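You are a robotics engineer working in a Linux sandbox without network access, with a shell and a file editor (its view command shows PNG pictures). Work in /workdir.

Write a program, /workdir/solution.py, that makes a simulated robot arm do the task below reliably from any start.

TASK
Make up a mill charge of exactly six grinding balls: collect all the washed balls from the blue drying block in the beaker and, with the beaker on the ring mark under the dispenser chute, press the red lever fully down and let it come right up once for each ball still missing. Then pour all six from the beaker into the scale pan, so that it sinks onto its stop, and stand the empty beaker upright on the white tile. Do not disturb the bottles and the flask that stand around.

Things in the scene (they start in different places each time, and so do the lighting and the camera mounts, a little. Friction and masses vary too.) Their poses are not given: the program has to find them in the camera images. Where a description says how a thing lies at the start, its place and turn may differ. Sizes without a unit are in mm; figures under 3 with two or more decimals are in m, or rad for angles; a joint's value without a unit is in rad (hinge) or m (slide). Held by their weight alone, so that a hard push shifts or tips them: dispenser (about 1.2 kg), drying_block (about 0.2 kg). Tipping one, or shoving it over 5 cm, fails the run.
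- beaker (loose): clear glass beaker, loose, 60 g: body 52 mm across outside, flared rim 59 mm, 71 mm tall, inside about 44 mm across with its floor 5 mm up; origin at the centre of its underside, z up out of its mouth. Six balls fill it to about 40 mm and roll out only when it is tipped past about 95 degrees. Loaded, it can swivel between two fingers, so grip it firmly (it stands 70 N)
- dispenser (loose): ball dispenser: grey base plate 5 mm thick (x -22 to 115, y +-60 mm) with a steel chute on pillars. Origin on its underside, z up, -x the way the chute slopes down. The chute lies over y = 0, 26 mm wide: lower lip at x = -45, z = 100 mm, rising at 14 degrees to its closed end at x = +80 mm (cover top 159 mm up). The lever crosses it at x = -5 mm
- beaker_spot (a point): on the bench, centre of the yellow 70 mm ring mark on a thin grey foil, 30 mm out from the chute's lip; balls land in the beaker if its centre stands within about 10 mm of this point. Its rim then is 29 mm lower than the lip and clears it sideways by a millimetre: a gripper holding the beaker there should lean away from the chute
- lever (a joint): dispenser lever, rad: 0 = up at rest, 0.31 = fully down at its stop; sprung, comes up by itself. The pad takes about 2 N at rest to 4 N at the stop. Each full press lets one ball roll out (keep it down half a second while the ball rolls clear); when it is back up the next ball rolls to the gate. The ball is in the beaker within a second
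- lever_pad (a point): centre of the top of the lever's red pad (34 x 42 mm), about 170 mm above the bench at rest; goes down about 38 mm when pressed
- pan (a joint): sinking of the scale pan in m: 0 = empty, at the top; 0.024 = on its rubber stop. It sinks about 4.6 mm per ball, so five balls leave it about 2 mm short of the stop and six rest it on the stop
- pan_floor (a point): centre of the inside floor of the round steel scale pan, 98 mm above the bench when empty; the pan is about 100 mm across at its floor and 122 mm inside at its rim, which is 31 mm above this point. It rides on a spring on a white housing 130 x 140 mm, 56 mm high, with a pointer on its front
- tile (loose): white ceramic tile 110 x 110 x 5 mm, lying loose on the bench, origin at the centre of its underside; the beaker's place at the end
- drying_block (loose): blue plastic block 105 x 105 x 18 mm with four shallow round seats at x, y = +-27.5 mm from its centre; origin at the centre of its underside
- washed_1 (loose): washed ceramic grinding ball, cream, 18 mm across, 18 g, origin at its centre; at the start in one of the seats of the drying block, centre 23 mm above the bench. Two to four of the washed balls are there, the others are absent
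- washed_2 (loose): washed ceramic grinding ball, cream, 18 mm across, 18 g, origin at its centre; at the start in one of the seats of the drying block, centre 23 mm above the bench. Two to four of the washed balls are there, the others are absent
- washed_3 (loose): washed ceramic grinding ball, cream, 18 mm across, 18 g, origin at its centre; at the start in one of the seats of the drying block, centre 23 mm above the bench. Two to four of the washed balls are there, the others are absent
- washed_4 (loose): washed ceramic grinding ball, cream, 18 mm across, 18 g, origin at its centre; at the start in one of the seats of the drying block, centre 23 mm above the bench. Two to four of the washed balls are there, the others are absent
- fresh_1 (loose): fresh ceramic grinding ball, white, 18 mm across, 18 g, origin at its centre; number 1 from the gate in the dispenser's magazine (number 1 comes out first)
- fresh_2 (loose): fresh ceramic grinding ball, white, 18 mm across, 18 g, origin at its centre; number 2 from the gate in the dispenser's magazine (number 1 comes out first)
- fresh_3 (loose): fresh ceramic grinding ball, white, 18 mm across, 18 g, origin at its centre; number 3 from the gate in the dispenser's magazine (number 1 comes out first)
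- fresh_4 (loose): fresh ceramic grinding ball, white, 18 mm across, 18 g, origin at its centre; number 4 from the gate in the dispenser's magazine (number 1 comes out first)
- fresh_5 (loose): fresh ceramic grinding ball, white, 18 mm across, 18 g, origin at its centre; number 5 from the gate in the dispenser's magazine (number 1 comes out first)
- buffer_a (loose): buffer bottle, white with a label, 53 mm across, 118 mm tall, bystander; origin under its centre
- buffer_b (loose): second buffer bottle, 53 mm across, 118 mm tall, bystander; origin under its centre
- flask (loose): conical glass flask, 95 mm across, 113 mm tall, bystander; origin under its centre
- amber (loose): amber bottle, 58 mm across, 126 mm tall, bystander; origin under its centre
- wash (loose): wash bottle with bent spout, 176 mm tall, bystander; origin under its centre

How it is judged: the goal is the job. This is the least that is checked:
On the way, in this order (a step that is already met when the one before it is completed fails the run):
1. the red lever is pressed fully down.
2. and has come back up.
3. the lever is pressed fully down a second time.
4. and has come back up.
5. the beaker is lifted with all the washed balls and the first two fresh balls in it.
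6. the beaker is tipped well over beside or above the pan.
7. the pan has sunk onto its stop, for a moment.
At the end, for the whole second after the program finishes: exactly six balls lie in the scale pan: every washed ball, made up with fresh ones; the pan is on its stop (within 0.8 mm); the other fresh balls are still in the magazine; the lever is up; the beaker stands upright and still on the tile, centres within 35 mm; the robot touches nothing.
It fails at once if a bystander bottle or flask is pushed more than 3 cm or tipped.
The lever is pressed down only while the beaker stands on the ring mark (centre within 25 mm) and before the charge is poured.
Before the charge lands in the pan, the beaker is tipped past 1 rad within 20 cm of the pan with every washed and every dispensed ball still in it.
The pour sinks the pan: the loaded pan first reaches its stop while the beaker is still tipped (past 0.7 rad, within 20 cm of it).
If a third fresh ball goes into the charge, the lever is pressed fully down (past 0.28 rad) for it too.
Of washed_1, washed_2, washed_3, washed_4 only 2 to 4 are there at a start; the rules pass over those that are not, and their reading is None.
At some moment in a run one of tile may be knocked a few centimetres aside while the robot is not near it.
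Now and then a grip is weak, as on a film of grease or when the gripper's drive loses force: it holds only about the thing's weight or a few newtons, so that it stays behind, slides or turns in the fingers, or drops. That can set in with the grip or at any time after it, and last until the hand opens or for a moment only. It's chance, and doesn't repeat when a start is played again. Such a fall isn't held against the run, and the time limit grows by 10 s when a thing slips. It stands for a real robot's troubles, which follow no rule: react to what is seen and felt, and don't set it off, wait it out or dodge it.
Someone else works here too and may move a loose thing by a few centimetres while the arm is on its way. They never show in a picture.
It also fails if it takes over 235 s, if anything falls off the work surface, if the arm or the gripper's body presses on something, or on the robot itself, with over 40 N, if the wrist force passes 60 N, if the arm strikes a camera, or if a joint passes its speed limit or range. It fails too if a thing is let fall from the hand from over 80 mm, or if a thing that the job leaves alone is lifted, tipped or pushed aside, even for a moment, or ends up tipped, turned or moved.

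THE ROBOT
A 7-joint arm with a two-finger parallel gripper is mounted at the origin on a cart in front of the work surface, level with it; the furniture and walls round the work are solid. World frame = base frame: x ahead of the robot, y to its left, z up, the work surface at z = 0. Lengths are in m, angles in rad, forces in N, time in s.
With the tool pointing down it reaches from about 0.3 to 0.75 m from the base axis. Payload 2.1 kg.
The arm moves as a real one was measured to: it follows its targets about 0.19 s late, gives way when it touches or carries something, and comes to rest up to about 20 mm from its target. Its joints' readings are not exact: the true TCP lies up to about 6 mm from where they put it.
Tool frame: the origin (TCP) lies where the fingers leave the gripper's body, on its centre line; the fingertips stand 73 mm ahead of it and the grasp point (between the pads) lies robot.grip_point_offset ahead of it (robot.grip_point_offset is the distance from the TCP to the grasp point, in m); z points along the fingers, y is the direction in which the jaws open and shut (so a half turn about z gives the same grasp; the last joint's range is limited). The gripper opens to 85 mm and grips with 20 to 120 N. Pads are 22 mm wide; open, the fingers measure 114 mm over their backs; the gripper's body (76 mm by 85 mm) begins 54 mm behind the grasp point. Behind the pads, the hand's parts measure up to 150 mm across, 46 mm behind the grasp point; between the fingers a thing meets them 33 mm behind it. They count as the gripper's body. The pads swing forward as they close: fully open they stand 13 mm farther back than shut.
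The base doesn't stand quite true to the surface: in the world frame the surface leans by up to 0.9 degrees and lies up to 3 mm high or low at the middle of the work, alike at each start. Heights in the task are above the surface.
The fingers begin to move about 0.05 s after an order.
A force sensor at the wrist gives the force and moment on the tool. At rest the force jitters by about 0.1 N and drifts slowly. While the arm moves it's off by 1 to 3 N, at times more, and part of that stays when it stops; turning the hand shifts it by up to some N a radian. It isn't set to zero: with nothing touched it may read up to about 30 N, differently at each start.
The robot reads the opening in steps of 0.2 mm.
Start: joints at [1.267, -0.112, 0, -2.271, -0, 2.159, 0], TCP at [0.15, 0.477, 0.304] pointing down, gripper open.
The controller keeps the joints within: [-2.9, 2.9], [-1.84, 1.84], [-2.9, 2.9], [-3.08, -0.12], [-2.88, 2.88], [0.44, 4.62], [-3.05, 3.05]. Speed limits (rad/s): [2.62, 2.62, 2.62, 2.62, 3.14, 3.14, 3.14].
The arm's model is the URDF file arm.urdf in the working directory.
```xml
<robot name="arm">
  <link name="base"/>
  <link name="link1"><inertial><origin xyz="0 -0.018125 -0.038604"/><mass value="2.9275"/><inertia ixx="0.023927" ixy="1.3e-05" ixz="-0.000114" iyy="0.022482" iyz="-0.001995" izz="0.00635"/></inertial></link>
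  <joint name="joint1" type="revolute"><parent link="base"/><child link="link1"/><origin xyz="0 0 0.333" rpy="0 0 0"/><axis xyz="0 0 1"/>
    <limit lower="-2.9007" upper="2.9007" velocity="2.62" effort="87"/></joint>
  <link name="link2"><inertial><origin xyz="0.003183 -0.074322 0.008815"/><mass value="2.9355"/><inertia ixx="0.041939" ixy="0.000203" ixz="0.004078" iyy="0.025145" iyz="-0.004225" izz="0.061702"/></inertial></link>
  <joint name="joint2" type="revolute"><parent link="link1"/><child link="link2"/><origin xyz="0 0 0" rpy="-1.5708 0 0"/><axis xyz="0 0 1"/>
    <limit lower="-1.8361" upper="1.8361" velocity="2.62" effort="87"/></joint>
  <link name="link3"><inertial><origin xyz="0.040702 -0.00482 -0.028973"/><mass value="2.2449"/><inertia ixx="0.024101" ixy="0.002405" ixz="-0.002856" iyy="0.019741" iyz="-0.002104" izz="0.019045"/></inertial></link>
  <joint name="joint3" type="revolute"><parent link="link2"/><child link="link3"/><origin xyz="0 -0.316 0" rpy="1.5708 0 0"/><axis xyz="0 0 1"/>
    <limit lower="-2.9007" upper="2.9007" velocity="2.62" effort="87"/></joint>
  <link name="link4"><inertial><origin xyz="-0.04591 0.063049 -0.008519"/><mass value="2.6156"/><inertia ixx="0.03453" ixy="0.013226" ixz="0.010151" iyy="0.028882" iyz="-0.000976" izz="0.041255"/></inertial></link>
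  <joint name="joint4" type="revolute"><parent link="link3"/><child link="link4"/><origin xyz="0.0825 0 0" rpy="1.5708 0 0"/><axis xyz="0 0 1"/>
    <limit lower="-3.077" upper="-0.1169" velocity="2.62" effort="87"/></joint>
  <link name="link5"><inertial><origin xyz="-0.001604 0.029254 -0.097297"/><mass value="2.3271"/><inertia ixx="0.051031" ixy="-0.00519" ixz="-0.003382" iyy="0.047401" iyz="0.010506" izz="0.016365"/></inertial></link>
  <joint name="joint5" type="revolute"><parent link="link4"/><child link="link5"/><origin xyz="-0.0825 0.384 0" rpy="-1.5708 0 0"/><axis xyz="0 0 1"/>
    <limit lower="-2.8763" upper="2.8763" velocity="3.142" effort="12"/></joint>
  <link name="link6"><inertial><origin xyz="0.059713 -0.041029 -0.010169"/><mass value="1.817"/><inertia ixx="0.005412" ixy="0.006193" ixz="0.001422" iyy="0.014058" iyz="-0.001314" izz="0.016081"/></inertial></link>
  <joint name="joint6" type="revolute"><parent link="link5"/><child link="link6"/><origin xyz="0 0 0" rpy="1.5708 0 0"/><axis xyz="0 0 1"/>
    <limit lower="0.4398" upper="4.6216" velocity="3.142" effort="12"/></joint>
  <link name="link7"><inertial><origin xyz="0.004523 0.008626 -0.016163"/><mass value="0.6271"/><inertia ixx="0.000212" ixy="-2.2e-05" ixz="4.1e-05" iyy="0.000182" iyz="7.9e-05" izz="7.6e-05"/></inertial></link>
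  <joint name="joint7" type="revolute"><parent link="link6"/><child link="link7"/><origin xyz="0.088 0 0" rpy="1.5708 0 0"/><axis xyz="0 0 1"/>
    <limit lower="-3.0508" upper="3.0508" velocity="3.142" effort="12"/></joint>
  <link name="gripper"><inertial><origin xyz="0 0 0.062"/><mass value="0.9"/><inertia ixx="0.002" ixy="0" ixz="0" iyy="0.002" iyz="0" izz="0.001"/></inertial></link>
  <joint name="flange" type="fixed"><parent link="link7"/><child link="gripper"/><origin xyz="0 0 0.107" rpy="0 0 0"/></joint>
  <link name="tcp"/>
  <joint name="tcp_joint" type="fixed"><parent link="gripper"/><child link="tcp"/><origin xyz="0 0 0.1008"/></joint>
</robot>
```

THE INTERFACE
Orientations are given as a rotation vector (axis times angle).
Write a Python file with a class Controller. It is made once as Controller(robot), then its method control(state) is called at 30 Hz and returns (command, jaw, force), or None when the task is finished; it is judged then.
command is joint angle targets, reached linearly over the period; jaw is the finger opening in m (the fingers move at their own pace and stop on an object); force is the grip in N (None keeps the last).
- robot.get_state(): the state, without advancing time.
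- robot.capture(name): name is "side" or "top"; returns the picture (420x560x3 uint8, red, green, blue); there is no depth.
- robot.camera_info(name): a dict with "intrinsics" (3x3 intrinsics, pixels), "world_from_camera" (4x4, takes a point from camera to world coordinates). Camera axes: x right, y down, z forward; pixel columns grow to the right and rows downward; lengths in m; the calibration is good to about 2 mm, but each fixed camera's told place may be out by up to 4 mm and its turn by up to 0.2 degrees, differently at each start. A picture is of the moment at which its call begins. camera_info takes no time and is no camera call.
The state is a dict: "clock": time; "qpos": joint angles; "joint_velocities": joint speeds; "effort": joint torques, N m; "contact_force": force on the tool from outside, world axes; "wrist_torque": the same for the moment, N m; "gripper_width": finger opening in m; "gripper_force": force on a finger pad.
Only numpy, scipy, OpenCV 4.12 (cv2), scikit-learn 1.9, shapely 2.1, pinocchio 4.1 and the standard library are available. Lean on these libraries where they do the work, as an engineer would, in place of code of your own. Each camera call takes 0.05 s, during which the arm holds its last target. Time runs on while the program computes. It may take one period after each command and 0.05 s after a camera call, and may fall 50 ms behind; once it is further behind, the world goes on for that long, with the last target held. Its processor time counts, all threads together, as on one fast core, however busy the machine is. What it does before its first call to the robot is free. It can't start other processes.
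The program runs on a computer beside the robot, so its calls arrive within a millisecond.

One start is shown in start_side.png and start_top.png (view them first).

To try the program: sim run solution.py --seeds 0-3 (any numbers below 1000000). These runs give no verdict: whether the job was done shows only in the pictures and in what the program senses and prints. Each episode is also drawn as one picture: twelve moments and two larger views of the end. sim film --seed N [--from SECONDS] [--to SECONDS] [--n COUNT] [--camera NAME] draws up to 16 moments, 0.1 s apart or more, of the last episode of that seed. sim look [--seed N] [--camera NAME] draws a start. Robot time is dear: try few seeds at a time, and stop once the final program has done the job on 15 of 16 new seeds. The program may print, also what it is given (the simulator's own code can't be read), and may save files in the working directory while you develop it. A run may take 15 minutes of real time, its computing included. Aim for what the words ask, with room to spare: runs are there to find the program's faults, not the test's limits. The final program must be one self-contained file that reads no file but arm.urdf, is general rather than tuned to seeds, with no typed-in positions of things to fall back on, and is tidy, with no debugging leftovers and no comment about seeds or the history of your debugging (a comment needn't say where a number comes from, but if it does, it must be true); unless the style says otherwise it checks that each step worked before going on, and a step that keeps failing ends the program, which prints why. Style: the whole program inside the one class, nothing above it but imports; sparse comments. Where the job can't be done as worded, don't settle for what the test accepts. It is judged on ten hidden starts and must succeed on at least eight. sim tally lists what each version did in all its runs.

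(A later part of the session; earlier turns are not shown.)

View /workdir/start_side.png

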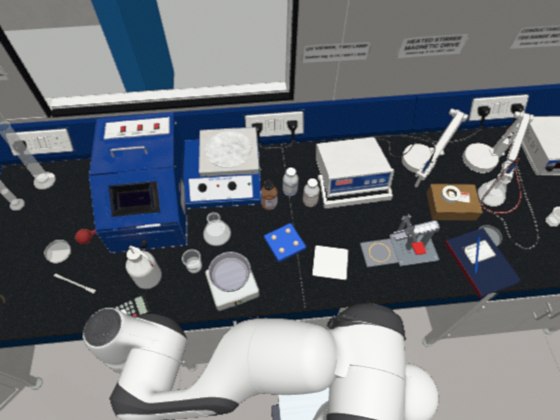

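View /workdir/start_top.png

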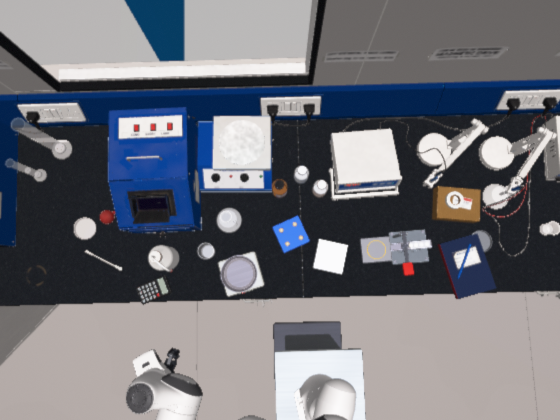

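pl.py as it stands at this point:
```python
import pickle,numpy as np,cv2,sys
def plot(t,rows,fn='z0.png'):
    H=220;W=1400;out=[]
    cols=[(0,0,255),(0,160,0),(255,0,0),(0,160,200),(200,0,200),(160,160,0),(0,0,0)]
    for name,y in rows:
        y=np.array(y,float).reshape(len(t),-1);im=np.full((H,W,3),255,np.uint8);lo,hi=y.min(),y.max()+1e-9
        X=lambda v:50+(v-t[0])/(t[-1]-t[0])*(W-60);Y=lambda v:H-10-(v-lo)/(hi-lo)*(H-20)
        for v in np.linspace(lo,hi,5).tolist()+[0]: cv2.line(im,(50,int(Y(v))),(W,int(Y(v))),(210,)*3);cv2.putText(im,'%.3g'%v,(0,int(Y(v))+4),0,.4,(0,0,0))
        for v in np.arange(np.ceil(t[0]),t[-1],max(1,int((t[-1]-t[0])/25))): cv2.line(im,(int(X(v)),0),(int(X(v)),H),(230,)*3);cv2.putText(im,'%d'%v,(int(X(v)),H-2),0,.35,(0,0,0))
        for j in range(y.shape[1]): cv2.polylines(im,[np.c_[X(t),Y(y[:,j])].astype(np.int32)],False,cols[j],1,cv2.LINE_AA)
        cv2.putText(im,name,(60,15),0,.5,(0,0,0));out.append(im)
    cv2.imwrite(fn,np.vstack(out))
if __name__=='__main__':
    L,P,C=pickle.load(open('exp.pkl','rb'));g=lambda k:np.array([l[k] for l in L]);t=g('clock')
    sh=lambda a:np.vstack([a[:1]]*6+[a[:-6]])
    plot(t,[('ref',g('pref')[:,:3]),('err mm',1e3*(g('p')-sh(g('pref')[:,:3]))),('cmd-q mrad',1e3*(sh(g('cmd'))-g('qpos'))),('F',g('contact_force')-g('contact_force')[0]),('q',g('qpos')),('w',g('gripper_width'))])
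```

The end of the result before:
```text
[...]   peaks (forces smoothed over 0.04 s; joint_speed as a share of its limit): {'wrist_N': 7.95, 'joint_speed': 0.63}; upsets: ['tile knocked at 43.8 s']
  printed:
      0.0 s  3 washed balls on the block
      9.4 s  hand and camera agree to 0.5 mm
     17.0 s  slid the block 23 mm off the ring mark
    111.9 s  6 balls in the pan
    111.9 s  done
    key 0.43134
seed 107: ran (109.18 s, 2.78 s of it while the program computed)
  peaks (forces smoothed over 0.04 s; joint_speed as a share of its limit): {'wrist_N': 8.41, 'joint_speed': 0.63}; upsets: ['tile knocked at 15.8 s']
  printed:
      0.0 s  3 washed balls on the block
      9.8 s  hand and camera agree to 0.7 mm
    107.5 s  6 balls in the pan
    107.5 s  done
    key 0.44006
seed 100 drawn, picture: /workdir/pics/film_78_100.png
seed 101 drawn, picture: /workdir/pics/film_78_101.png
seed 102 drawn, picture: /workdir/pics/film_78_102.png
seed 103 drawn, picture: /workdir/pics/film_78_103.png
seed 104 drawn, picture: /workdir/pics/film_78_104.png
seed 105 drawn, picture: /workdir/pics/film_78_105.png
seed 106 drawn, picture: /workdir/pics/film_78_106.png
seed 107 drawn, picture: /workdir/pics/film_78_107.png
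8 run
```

```bash
cd /workdir; python - <<'E'
import pickle,numpy as np
from pl import plot
rows=[]
for key,ts in(('0.43431',(17.2,29.7)),('0.45089',(16.0,29.5)),('0.44044',(92.9,)),('0.44479',(40,)),('0.47025',(62.4,))):
    D=pickle.load(open(f'runs/{key}.pkl','rb'))
    for t in ts:
        print(key,t);prev=None
        for l in D['log']:
            if t-3<l['clock']<t+5:
                x=(round(l['gripper_width']*1e3,1),round(l['gripper_force']/3)*3,l['step'][-2:],l['jaw'])
                if x!=prev and l['jaw']==0 and x[0]<56: print('  %.2f'%l['clock'],x[:3],l['p'].round(3),l['pref'][4].round(2))
                prev=x
print(pickle.load(open('runs/0.47025.pkl','rb'))['said'])
E
python ins.py 0.47025 70 125 t
```

View /workdir/z1.png

```text
0.43431 17.2
  16.89 (55.5, 15, ['take_beaker', 'close']) [0.425 0.41  0.056] 0.55
  16.93 (52.9, 57, ['take_beaker', 'close']) [0.425 0.411 0.057] 0.55
  17.09 (52.9, 57, ['lift_beaker', 'move']) [0.426 0.411 0.058] 0.55
  17.16 (53.6, 33, ['lift_beaker', 'move']) [0.426 0.411 0.058] 0.55
  17.19 (54.7, 18, ['recover', 'wait']) [0.426 0.411 0.058] 0.55
  17.23 (55.0, 15, ['recover', 'wait']) [0.426 0.411 0.058] 0.55
  17.29 (55.2, 15, ['recover', 'wait']) [0.426 0.411 0.059] 0.55
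  17.39 (55.2, 12, ['set_down', 'move']) [0.426 0.411 0.058] 0.55
  17.79 (55.2, 12, ['settle', 'wait']) [0.426 0.41  0.066] 0.55
  17.93 (55.2, 12, ['touch', 'wait']) [0.426 0.41  0.067] 0.55
  18.02 (55.2, 12, ['touch', 'move']) [0.426 0.41  0.067] 0.55
  19.23 (53.3, 54, ['touch', 'wait']) [0.426 0.411 0.055] 0.55
  19.26 (52.9, 57, ['touch', 'wait']) [0.426 0.411 0.056] 0.55
  19.32 (52.9, 57, ['set_down', 'move']) [0.426 0.411 0.056] 0.55
0.43431 29.7
  28.70 (55.5, 15, ['take_beaker', 'close']) [0.424 0.411 0.061] -0.36
  28.73 (53.3, 57, ['take_beaker', 'close']) [0.425 0.412 0.063] -0.36
  28.77 (53.1, 57, ['take_beaker', 'close']) [0.425 0.412 0.063] -0.36
  28.90 (53.1, 57, ['lift_beaker', 'move']) [0.425 0.412 0.063] -0.36
  29.63 (53.8, 33, ['lift_beaker', 'move']) [0.425 0.412 0.108] -0.36
  29.67 (54.5, 24, ['lift_beaker', 'move']) [0.424 0.412 0.111] -0.36
  29.70 (54.7, 21, ['lift_beaker', 'move']) [0.424 0.412 0.113] -0.36
  29.73 (54.7, 21, ['recover', 'wait']) [0.424 0.412 0.116] -0.36
  29.93 (54.7, 21, ['recover', 'move']) [0.424 0.411 0.122] -0.36
  30.47 (54.7, 21, ['set_down', 'move']) [0.424 0.411 0.092] -0.36
  31.13 (54.7, 21, ['settle', 'wait']) [0.424 0.412 0.073] -0.36
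  31.27 (54.7, 21, ['touch', 'wait']) [0.424 0.412 0.073] -0.36
  31.37 (54.7, 21, ['touch', 'move']) [0.424 0.412 0.073] -0.36
  32.27 (54.7, 21, ['touch', 'wait']) [0.424 0.412 0.062] -0.36
  32.37 (54.7, 21, ['set_down', 'move']) [0.424 0.412 0.062] -0.36
0.45089 16.0
  15.72 (55.5, 12, ['take_beaker', 'close']) [0.421 0.453 0.056] -0.55
  15.75 (52.9, 57, ['take_beaker', 'close']) [0.422 0.454 0.057] -0.55
  15.92 (52.9, 57, ['lift_beaker', 'move']) [0.422 0.454 0.059] -0.55
  15.98 (53.6, 33, ['lift_beaker', 'move']) [0.422 0.454 0.059] -0.55
  16.02 (55.2, 9, ['recover', 'wait']) [0.422 0.454 0.059] -0.55
  16.05 (55.5, 9, ['recover', 'wait']) [0.422 0.454 0.059] -0.55
  16.08 (55.7, 6, ['recover', 'wait']) [0.422 0.454 0.059] -0.55
  16.22 (55.7, 6, ['set_down', 'move']) [0.421 0.454 0.059] -0.55
  16.32 (55.5, 6, ['set_down', 'move']) [0.421 0.454 0.059] -0.55
  16.45 (53.3, 57, ['set_down', 'move']) [0.421 0.454 0.061] -0.55
  16.48 (53.1, 57, ['set_down', 'move']) [0.421 0.454 0.063] -0.55
  16.62 (53.1, 57, ['settle', 'wait']) [0.42  0.454 0.067] -0.55
  16.75 (53.1, 57, ['touch', 'wait']) [0.42  0.454 0.068] -0.55
  16.85 (53.1, 57, ['touch', 'move']) [0.42  0.454 0.068] -0.55
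  17.52 (53.1, 57, ['touch', 'wait']) [0.42  0.453 0.061] -0.55
  17.62 (53.1, 57, ['set_down', 'move']) [0.42  0.454 0.061] -0.55
0.45089 29.5
  26.51 (53.1, 57, ['take_beaker', 'close']) [0.417 0.454 0.059] 0.55
  26.57 (53.1, 57, ['lift_beaker', 'move']) [0.417 0.454 0.058] 0.55
  27.51 (53.1, 57, ['go', 'move']) [0.415 0.453 0.118] 0.55
  29.44 (54.0, 24, ['go', 'move']) [0.422 0.147 0.217] 0.0
  29.48 (55.5, 6, ['recover', 'wait']) [0.422 0.137 0.217] 0.0
  29.51 (53.3, 57, ['recover', 'wait']) [0.422 0.128 0.218] 0.0
  29.54 (53.1, 57, ['recover', 'wait']) [0.421 0.119 0.218] 0.0
  29.68 (53.1, 57, ['go', 'move']) [0.422 0.107 0.219] 0.0
  31.77 (53.1, 57, ['set_down', 'move']) [0.422 0.04  0.082] 0.55
  32.44 (53.1, 57, ['settle', 'wait']) [0.42  0.04  0.067] 0.55
  32.58 (53.1, 57, ['touch', 'wait']) [0.42  0.04  0.067] 0.55
  32.67 (53.1, 57, ['touch', 'move']) [0.42  0.04  0.067] 0.55
  33.24 (53.1, 57, ['touch', 'wait']) [0.42  0.04  0.062] 0.55
  33.34 (53.1, 57, ['set_down', 'move']) [0.421 0.04  0.062] 0.55
0.44044 92.9
  89.92 (50.2, 51, ['go', 'move']) [ 0.474 -0.216  0.136] -0.85
  92.62 (50.2, 51, ['find', 'wait']) [0.497 0.318 0.193] -0.45
  92.76 (50.2, 51, ['go', 'move']) [0.497 0.317 0.193] -0.45
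  92.89 (49.5, 51, ['go', 'move']) [0.497 0.317 0.194] -0.45
  92.92 (50.5, 18, ['recover', 'wait']) [0.497 0.317 0.194] -0.45
  92.96 (50.7, 6, ['recover', 'wait']) [0.497 0.317 0.194] -0.45
  92.99 (49.3, 60, ['recover', 'wait']) [0.497 0.317 0.194] -0.45
  93.12 (49.3, 60, ['go', 'move']) [0.497 0.317 0.194] -0.45
  95.05 (49.3, 60, ['set_down', 'move']) [0.396 0.356 0.075] -0.85
  95.72 (49.3, 60, ['settle', 'wait']) [0.395 0.356 0.059] -0.85
  95.85 (49.3, 60, ['touch', 'wait']) [0.395 0.356 0.058] -0.85
  95.95 (49.3, 60, ['touch', 'move']) [0.395 0.356 0.058] -0.85
  96.55 (49.3, 60, ['touch', 'wait']) [0.396 0.357 0.052] -0.85
  96.65 (49.3, 60, ['set_down', 'move']) [0.396 0.357 0.052] -0.85
0.44479 40
  38.64 (37.9, 0, ['take_ball', 'close']) [0.568 0.114 0.038] 0.0
  38.71 (36.5, 0, ['take_ball', 'close']) [0.567 0.114 0.038] 0.0
  38.74 (32.0, 0, ['take_ball', 'close']) [0.567 0.114 0.038] 0.0
  38.77 (27.3, 0, ['take_ball', 'close']) [0.567 0.114 0.038] 0.0
  38.81 (22.3, 0, ['take_ball', 'close']) [0.567 0.114 0.038] 0.0
  38.84 (17.3, 3, ['take_ball', 'close']) [0.567 0.114 0.038] 0.0
  38.88 (15.4, 30, ['take_ball', 'close']) [0.567 0.114 0.038] 0.0
  39.04 (15.4, 30, ['take_ball', 'move']) [0.567 0.114 0.038] 0.0
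  39.08 (15.6, 24, ['take_ball', 'move']) [0.567 0.114 0.038] 0.0
  39.11 (16.8, 6, ['take_ball', 'move']) [0.567 0.114 0.038] 0.0
  39.14 (17.5, 3, ['take_ball', 'move']) [0.567 0.114 0.038] 0.0
  39.21 (17.5, 0, ['take_ball', 'move']) [0.568 0.114 0.038] 0.0
  39.51 (17.1, 0, ['take_ball', 'move']) [0.568 0.114 0.044] 0.0
  39.54 (16.4, 0, ['take_ball', 'move']) [0.568 0.114 0.045] 0.0
  39.58 (15.9, 0, ['take_ball', 'move']) [0.568 0.114 0.046] 0.0
  39.61 (15.4, 0, ['take_ball', 'move']) [0.568 0.114 0.046] 0.0
  39.64 (14.9, 0, ['take_ball', 'move']) [0.568 0.114 0.046] 0.0
  39.67 (14.5, 0, ['take_ball', 'move']) [0.568 0.114 0.047] 0.0
  39.71 (13.7, 0, ['take_ball', 'move']) [0.568 0.114 0.047] 0.0
  39.74 (11.4, 0, ['take_ball', 'move']) [0.568 0.114 0.049] 0.0
  39.77 (6.4, 0, ['take_ball', 'move']) [0.568 0.114 0.051] 0.0
  39.81 (1.2, 0, ['take_ball', 'move']) [0.568 0.114 0.055] 0.0
  39.84 (0.2, 0, ['take_ball', 'move']) [0.568 0.115 0.059] 0.0
  39.88 (0.0, 0, ['take_ball', 'move']) [0.568 0.115 0.064] 0.0
0.47025 62.4
  60.98 (37.9, 0, ['take_ball', 'close']) [0.662 0.071 0.039] 0.0
  61.04 (36.5, 0, ['take_ball', 'close']) [0.662 0.071 0.039] 0.0
  61.08 (32.0, 0, ['take_ball', 'close']) [0.662 0.071 0.039] 0.0
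  61.11 (27.3, 0, ['take_ball', 'close']) [0.662 0.071 0.039] 0.0
  61.14 (22.3, 0, ['take_ball', 'close']) [0.662 0.071 0.039] 0.0
  61.17 (17.3, 3, ['take_ball', 'close']) [0.662 0.071 0.039] 0.0
  61.21 (15.4, 30, ['take_ball', 'close']) [0.662 0.071 0.039] 0.0
  61.38 (15.4, 30, ['take_ball', 'move']) [0.662 0.071 0.039] 0.0
  61.41 (15.9, 15, ['take_ball', 'move']) [0.662 0.071 0.039] 0.0
  61.44 (17.1, 6, ['take_ball', 'move']) [0.662 0.071 0.039] 0.0
  61.48 (17.5, 3, ['take_ball', 'move']) [0.662 0.071 0.039] 0.0
  61.54 (17.5, 0, ['take_ball', 'move']) [0.662 0.071 0.04 ] 0.0
  61.84 (17.1, 0, ['take_ball', 'move']) [0.663 0.071 0.046] 0.0
  61.88 (16.6, 0, ['take_ball', 'move']) [0.663 0.071 0.047] 0.0
  61.91 (15.9, 0, ['take_ball', 'move']) [0.663 0.071 0.048] 0.0
  61.94 (15.4, 0, ['take_ball', 'move']) [0.663 0.071 0.048] 0.0
  61.98 (14.9, 0, ['take_ball', 'move']) [0.663 0.071 0.049] 0.0
  62.01 (14.5, 0, ['take_ball', 'move']) [0.663 0.071 0.049] 0.0
  62.04 (13.7, 0, ['take_ball', 'move']) [0.663 0.071 0.049] 0.0
  62.08 (11.6, 0, ['take_ball', 'move']) [0.663 0.071 0.051] 0.0
  62.11 (6.6, 0, ['take_ball', 'move']) [0.664 0.071 0.053] 0.0
  62.14 (1.4, 0, ['take_ball', 'move']) [0.664 0.071 0.057] 0.0
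  62.17 (0.2, 0, ['take_ball', 'move']) [0.664 0.071 0.061] 0.0
  62.21 (0.0, 0, ['take_ball', 'move']) [0.663 0.071 0.066] 0.0
[(0.0, '4 washed balls on the block'), (9.1917, 'hand and camera agree to 0.4 mm'), (16.7, 'slid the tile 13 mm off the ring mark'), (34.425, 'the beaker is 4 mm from the middle of the ring'), (62.375, 'the ball slipped out'), (92.7917, 'the beaker is 17 mm from the middle of the ring'), (101.8583, 'the beaker is 15 mm from the middle of the ring'), (108.875, 'the beaker is 17 mm from the middle of the ring'), (115.65, 'the beaker is 17 mm from the middle of the ring'), (122.45, 'the beaker is 16 mm from the middle of the ring'), (122.45, 'giving up: the beaker does not stay on the ring mark')]
76.4 beaker True (array([ 0.5956, -0.1156,  0.    ]), 0.35, array([ 0., -1.,  0.])) [0.85 0.  ]
87.4 beaker True (array([ 0.5971, -0.1156,  0.    ]), 0.34, array([1., 0., 0.])) [0.86 0.  ]
90.7 block True (array([ 0.6767,  0.0357, -0.388 ]), 0.64, array([ 0.,  0., -6.])) [1.   0.62]
92.8 dispenser True (array([ 0.5746, -0.1909, -1.638 ]), 0.26, array([1., 0., 6.])) [0.47 0.15]
92.8 beaker True (array([ 0.5966, -0.1146,  0.    ]), 0.41, array([-0.,  1.,  0.])) [1.   0.26]
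95.4 beaker True (array([ 0.5917, -0.1281,  0.    ]), 0.32, array([ -5., -13.,   0.])) [0.71 0.  ]
101.9 beaker True (array([ 0.5912, -0.1266,  0.    ]), 0.31, array([-1.,  2.,  0.])) [0.81 0.  ]
101.9 dispenser True (array([ 0.5741, -0.1919, -1.644 ]), 0.52, array([-0., -1., -6.])) [0.85 0.06]
102.5 beaker True (array([ 0.5916, -0.1291,  0.    ]), 0.32, array([ 0., -3.,  0.])) [0.78 0.  ]
108.9 beaker True (array([ 0.5911, -0.1286,  0.    ]), 0.32, array([-1.,  1.,  0.])) [0.83 0.  ]
108.9 dispenser True (array([ 0.5741, -0.1914, -1.644 ]), 0.5, array([0., 1., 0.])) [0.88 0.06]
109.4 beaker True (array([ 0.5916, -0.1286,  0.    ]), 0.32, array([ 1., -0.,  0.])) [0.82 0.  ]
115.7 beaker True (array([ 0.5911, -0.1286,  0.    ]), 0.32, array([-1.,  0.,  0.])) [0.83 0.  ]
115.7 dispenser True (array([ 0.5741, -0.1914, -1.638 ]), 0.5, array([0., 0., 6.])) [0.88 0.06]
116.2 beaker True (array([ 0.5912, -0.1286,  0.    ]), 0.31, array([0., 0., 0.])) [0.75 0.  ]
122.5 beaker True (array([ 0.5907, -0.1281,  0.    ]), 0.34, array([-1.,  1.,  0.])) [0.82 0.  ]
122.5 dispenser True (array([ 0.5746, -0.1914, -1.632 ]), 0.51, array([1., 0., 6.])) [0.88 0.05]
```

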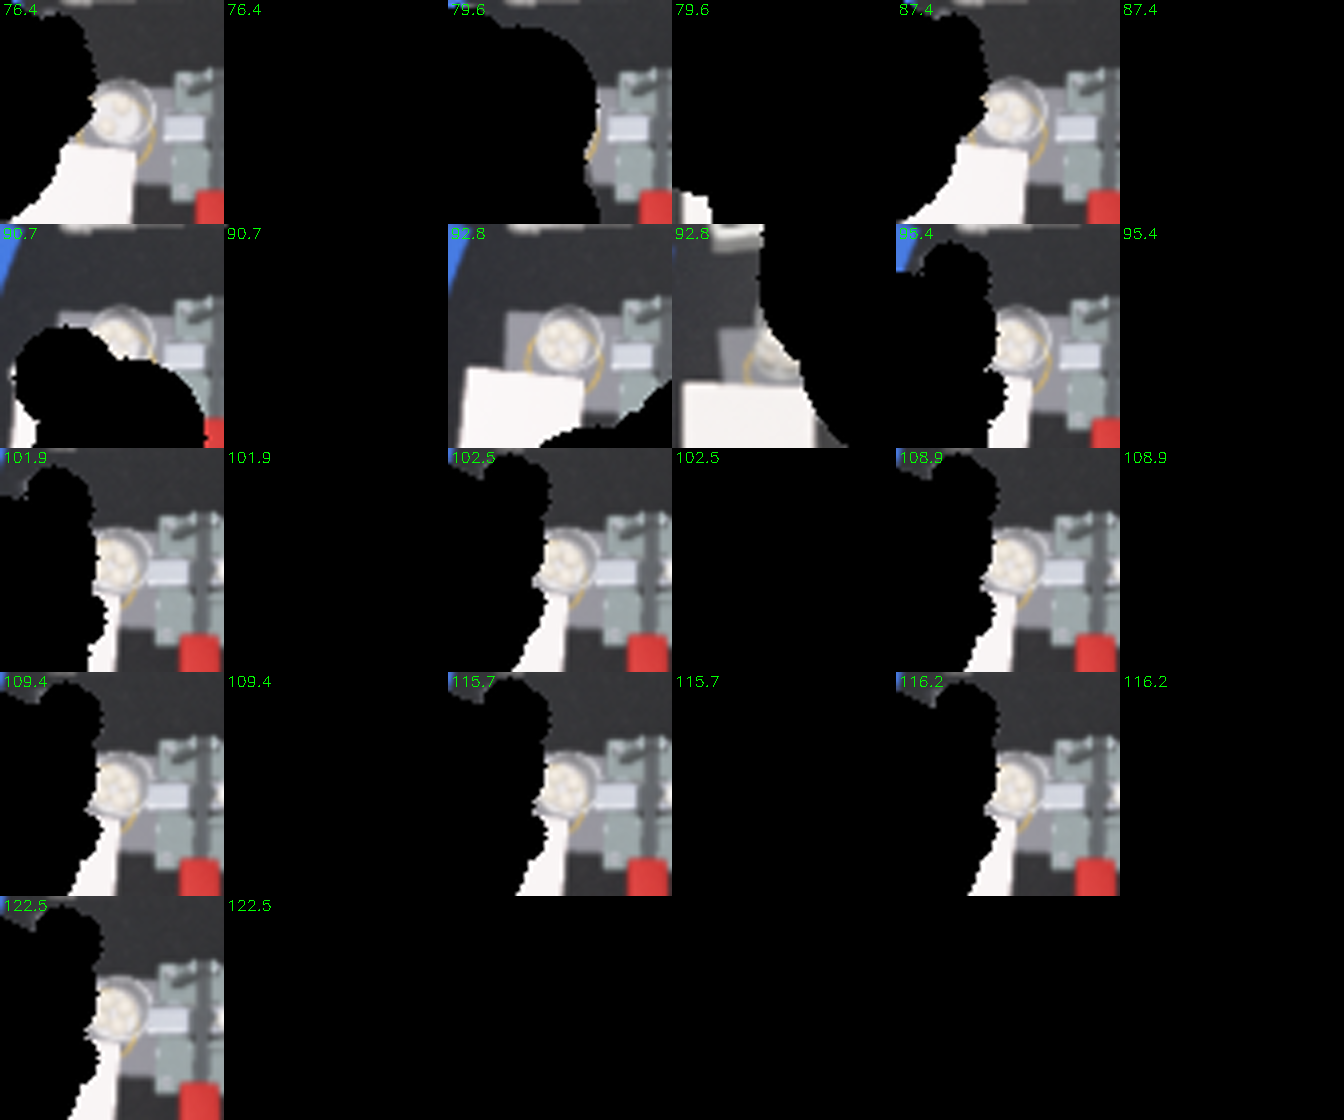

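```bash
cd /workdir; python ins.py 0.45089 28 56 t v | cut -c1-140; python - <<'E'
import pickle,numpy as np,cv2
D=pickle.load(open('runs/0.45089.pkl','rb'));P=[p for p in D['pics'] if p['t']>24]
print([round(p['t'],1) for p in P]);P=[P[0]]+[p for p in P if p['t']>33][:7]
ims=[]
for p in P:
    z=cv2.resize(np.hstack([p['im']['top'][235:315,265:345],p['im']['side'][235:315,265:345]])[...,::-1],None,fx=4.3,fy=4.3,interpolation=cv2.INTER_CUBIC);cv2.putText(z,'%.1f'%p['t'],(2,16),0,.6,(0,255,0));ims.append(z)
ims+=[ims[0]*0]*(len(ims)%2)
cv2.imwrite('z1.png',np.vstack([np.hstack(ims[k:k+2]) for k in range(0,len(ims),2)]))
E
```

View /workdir/z1.png

```text
28.0 retry/seat_beaker/approach [0.4179 0.4558 0.1743] [1.2977 0.5415] w0.0531 b0.0000
29.5 retry/recover/wait [0.4218 0.1372 0.2175] [0.0257 0.    ] w0.0555 b0.0000
29.7 retry/recover/put_aside [0.4219 0.1074 0.2187] [0.026  0.0002] w0.0531 b0.0000
34.8 retry/recover/overview [0.3922 0.0156 0.1255] [0.7257 0.55  ] w0.0801 b0.0000
38.9 retry/seat_beaker/clear_ring [0.1495 0.4778 0.2473] [1.267 0.   ] w0.0801 b0.0000
39.5 retry/seat_beaker/take_beaker [0.1495 0.4776 0.2474] [1.267 0.   ] w0.0801 b0.0000
47.5 retry/seat_beaker/clear_ring [ 0.3543 -0.0776  0.1412] [1.498 0.   ] w0.0801 b0.0000
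47.7 retry/seat_beaker/take_beaker [ 0.3558 -0.0773  0.1401] [1.498  0.0001] w0.0801 b0.0000
54.5  [ 0.3543 -0.0767  0.1412] [1.502 0.   ] w0.0801 b0.0000
37.7 block True (array([ 0.6441,  0.0367, -0.058 ]), 0.64, array([ 0., -0.,  0.])) [1. 1.]
37.7 tile True (array([ 0.4456, -0.0293, -0.348 ]), 0.39, array([-24.,  55., -30.])) [1. 1.]
37.7 dispenser True (array([ 0.4349, -0.2688, -1.438 ]), 0.63, array([0., 0., 0.])) [1. 1.]
37.7 beaker False (array([0.4302, 0.0608, 0.    ]), 0.31, array([11., 21.,  0.])) [1. 1.]
37.7 pan True (array([0.5006, 0.1752, 0.198 ]), 0.58, array([0., 0., 6.])) [1. 1.]
38.1 beaker False (array([0.4302, 0.0608, 0.    ]), 0.31, array([11., 21.,  0.])) [1. 1.]
39.5 block True (array([ 0.6441,  0.0367, -0.058 ]), 0.64, array([ 0., -0.,  0.])) [1. 1.]
39.5 tile True (array([ 0.4476, -0.0218, -0.312 ]), 0.66, array([ 2.,  7., 36.])) [1. 1.]
42.5 beaker True (array([0.4225, 0.034 , 4.6396]), 0.44, array([ -1.,  -1., -24.])) [0.86 1.  ]
47.5 beaker True (array([0.4245, 0.0345, 4.7916]), 0.49, array([  2.,   0., 152.])) [1.   0.51]
47.7 block True (array([ 0.6441,  0.0367, -0.058 ]), 0.66, array([ 0., -0.,  0.])) [1. 1.]
47.7 tile True (array([ 0.4481, -0.0218, -0.306 ]), 0.62, array([ 1., -0.,  6.])) [0.78 0.31]
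49.1 beaker True (array([0.4225, 0.035 , 4.6436]), 0.45, array([  -2.,    0., -148.])) [0.83 1.  ]
54.5 beaker True (array([0.4245, 0.0365, 4.8276]), 0.49, array([  2.,   1., 184.])) [1.  0.5]
[24.4, 37.7, 38.1, 38.9, 39.5, 42.5, 47.5, 47.7, 49.1, 54.5]
```

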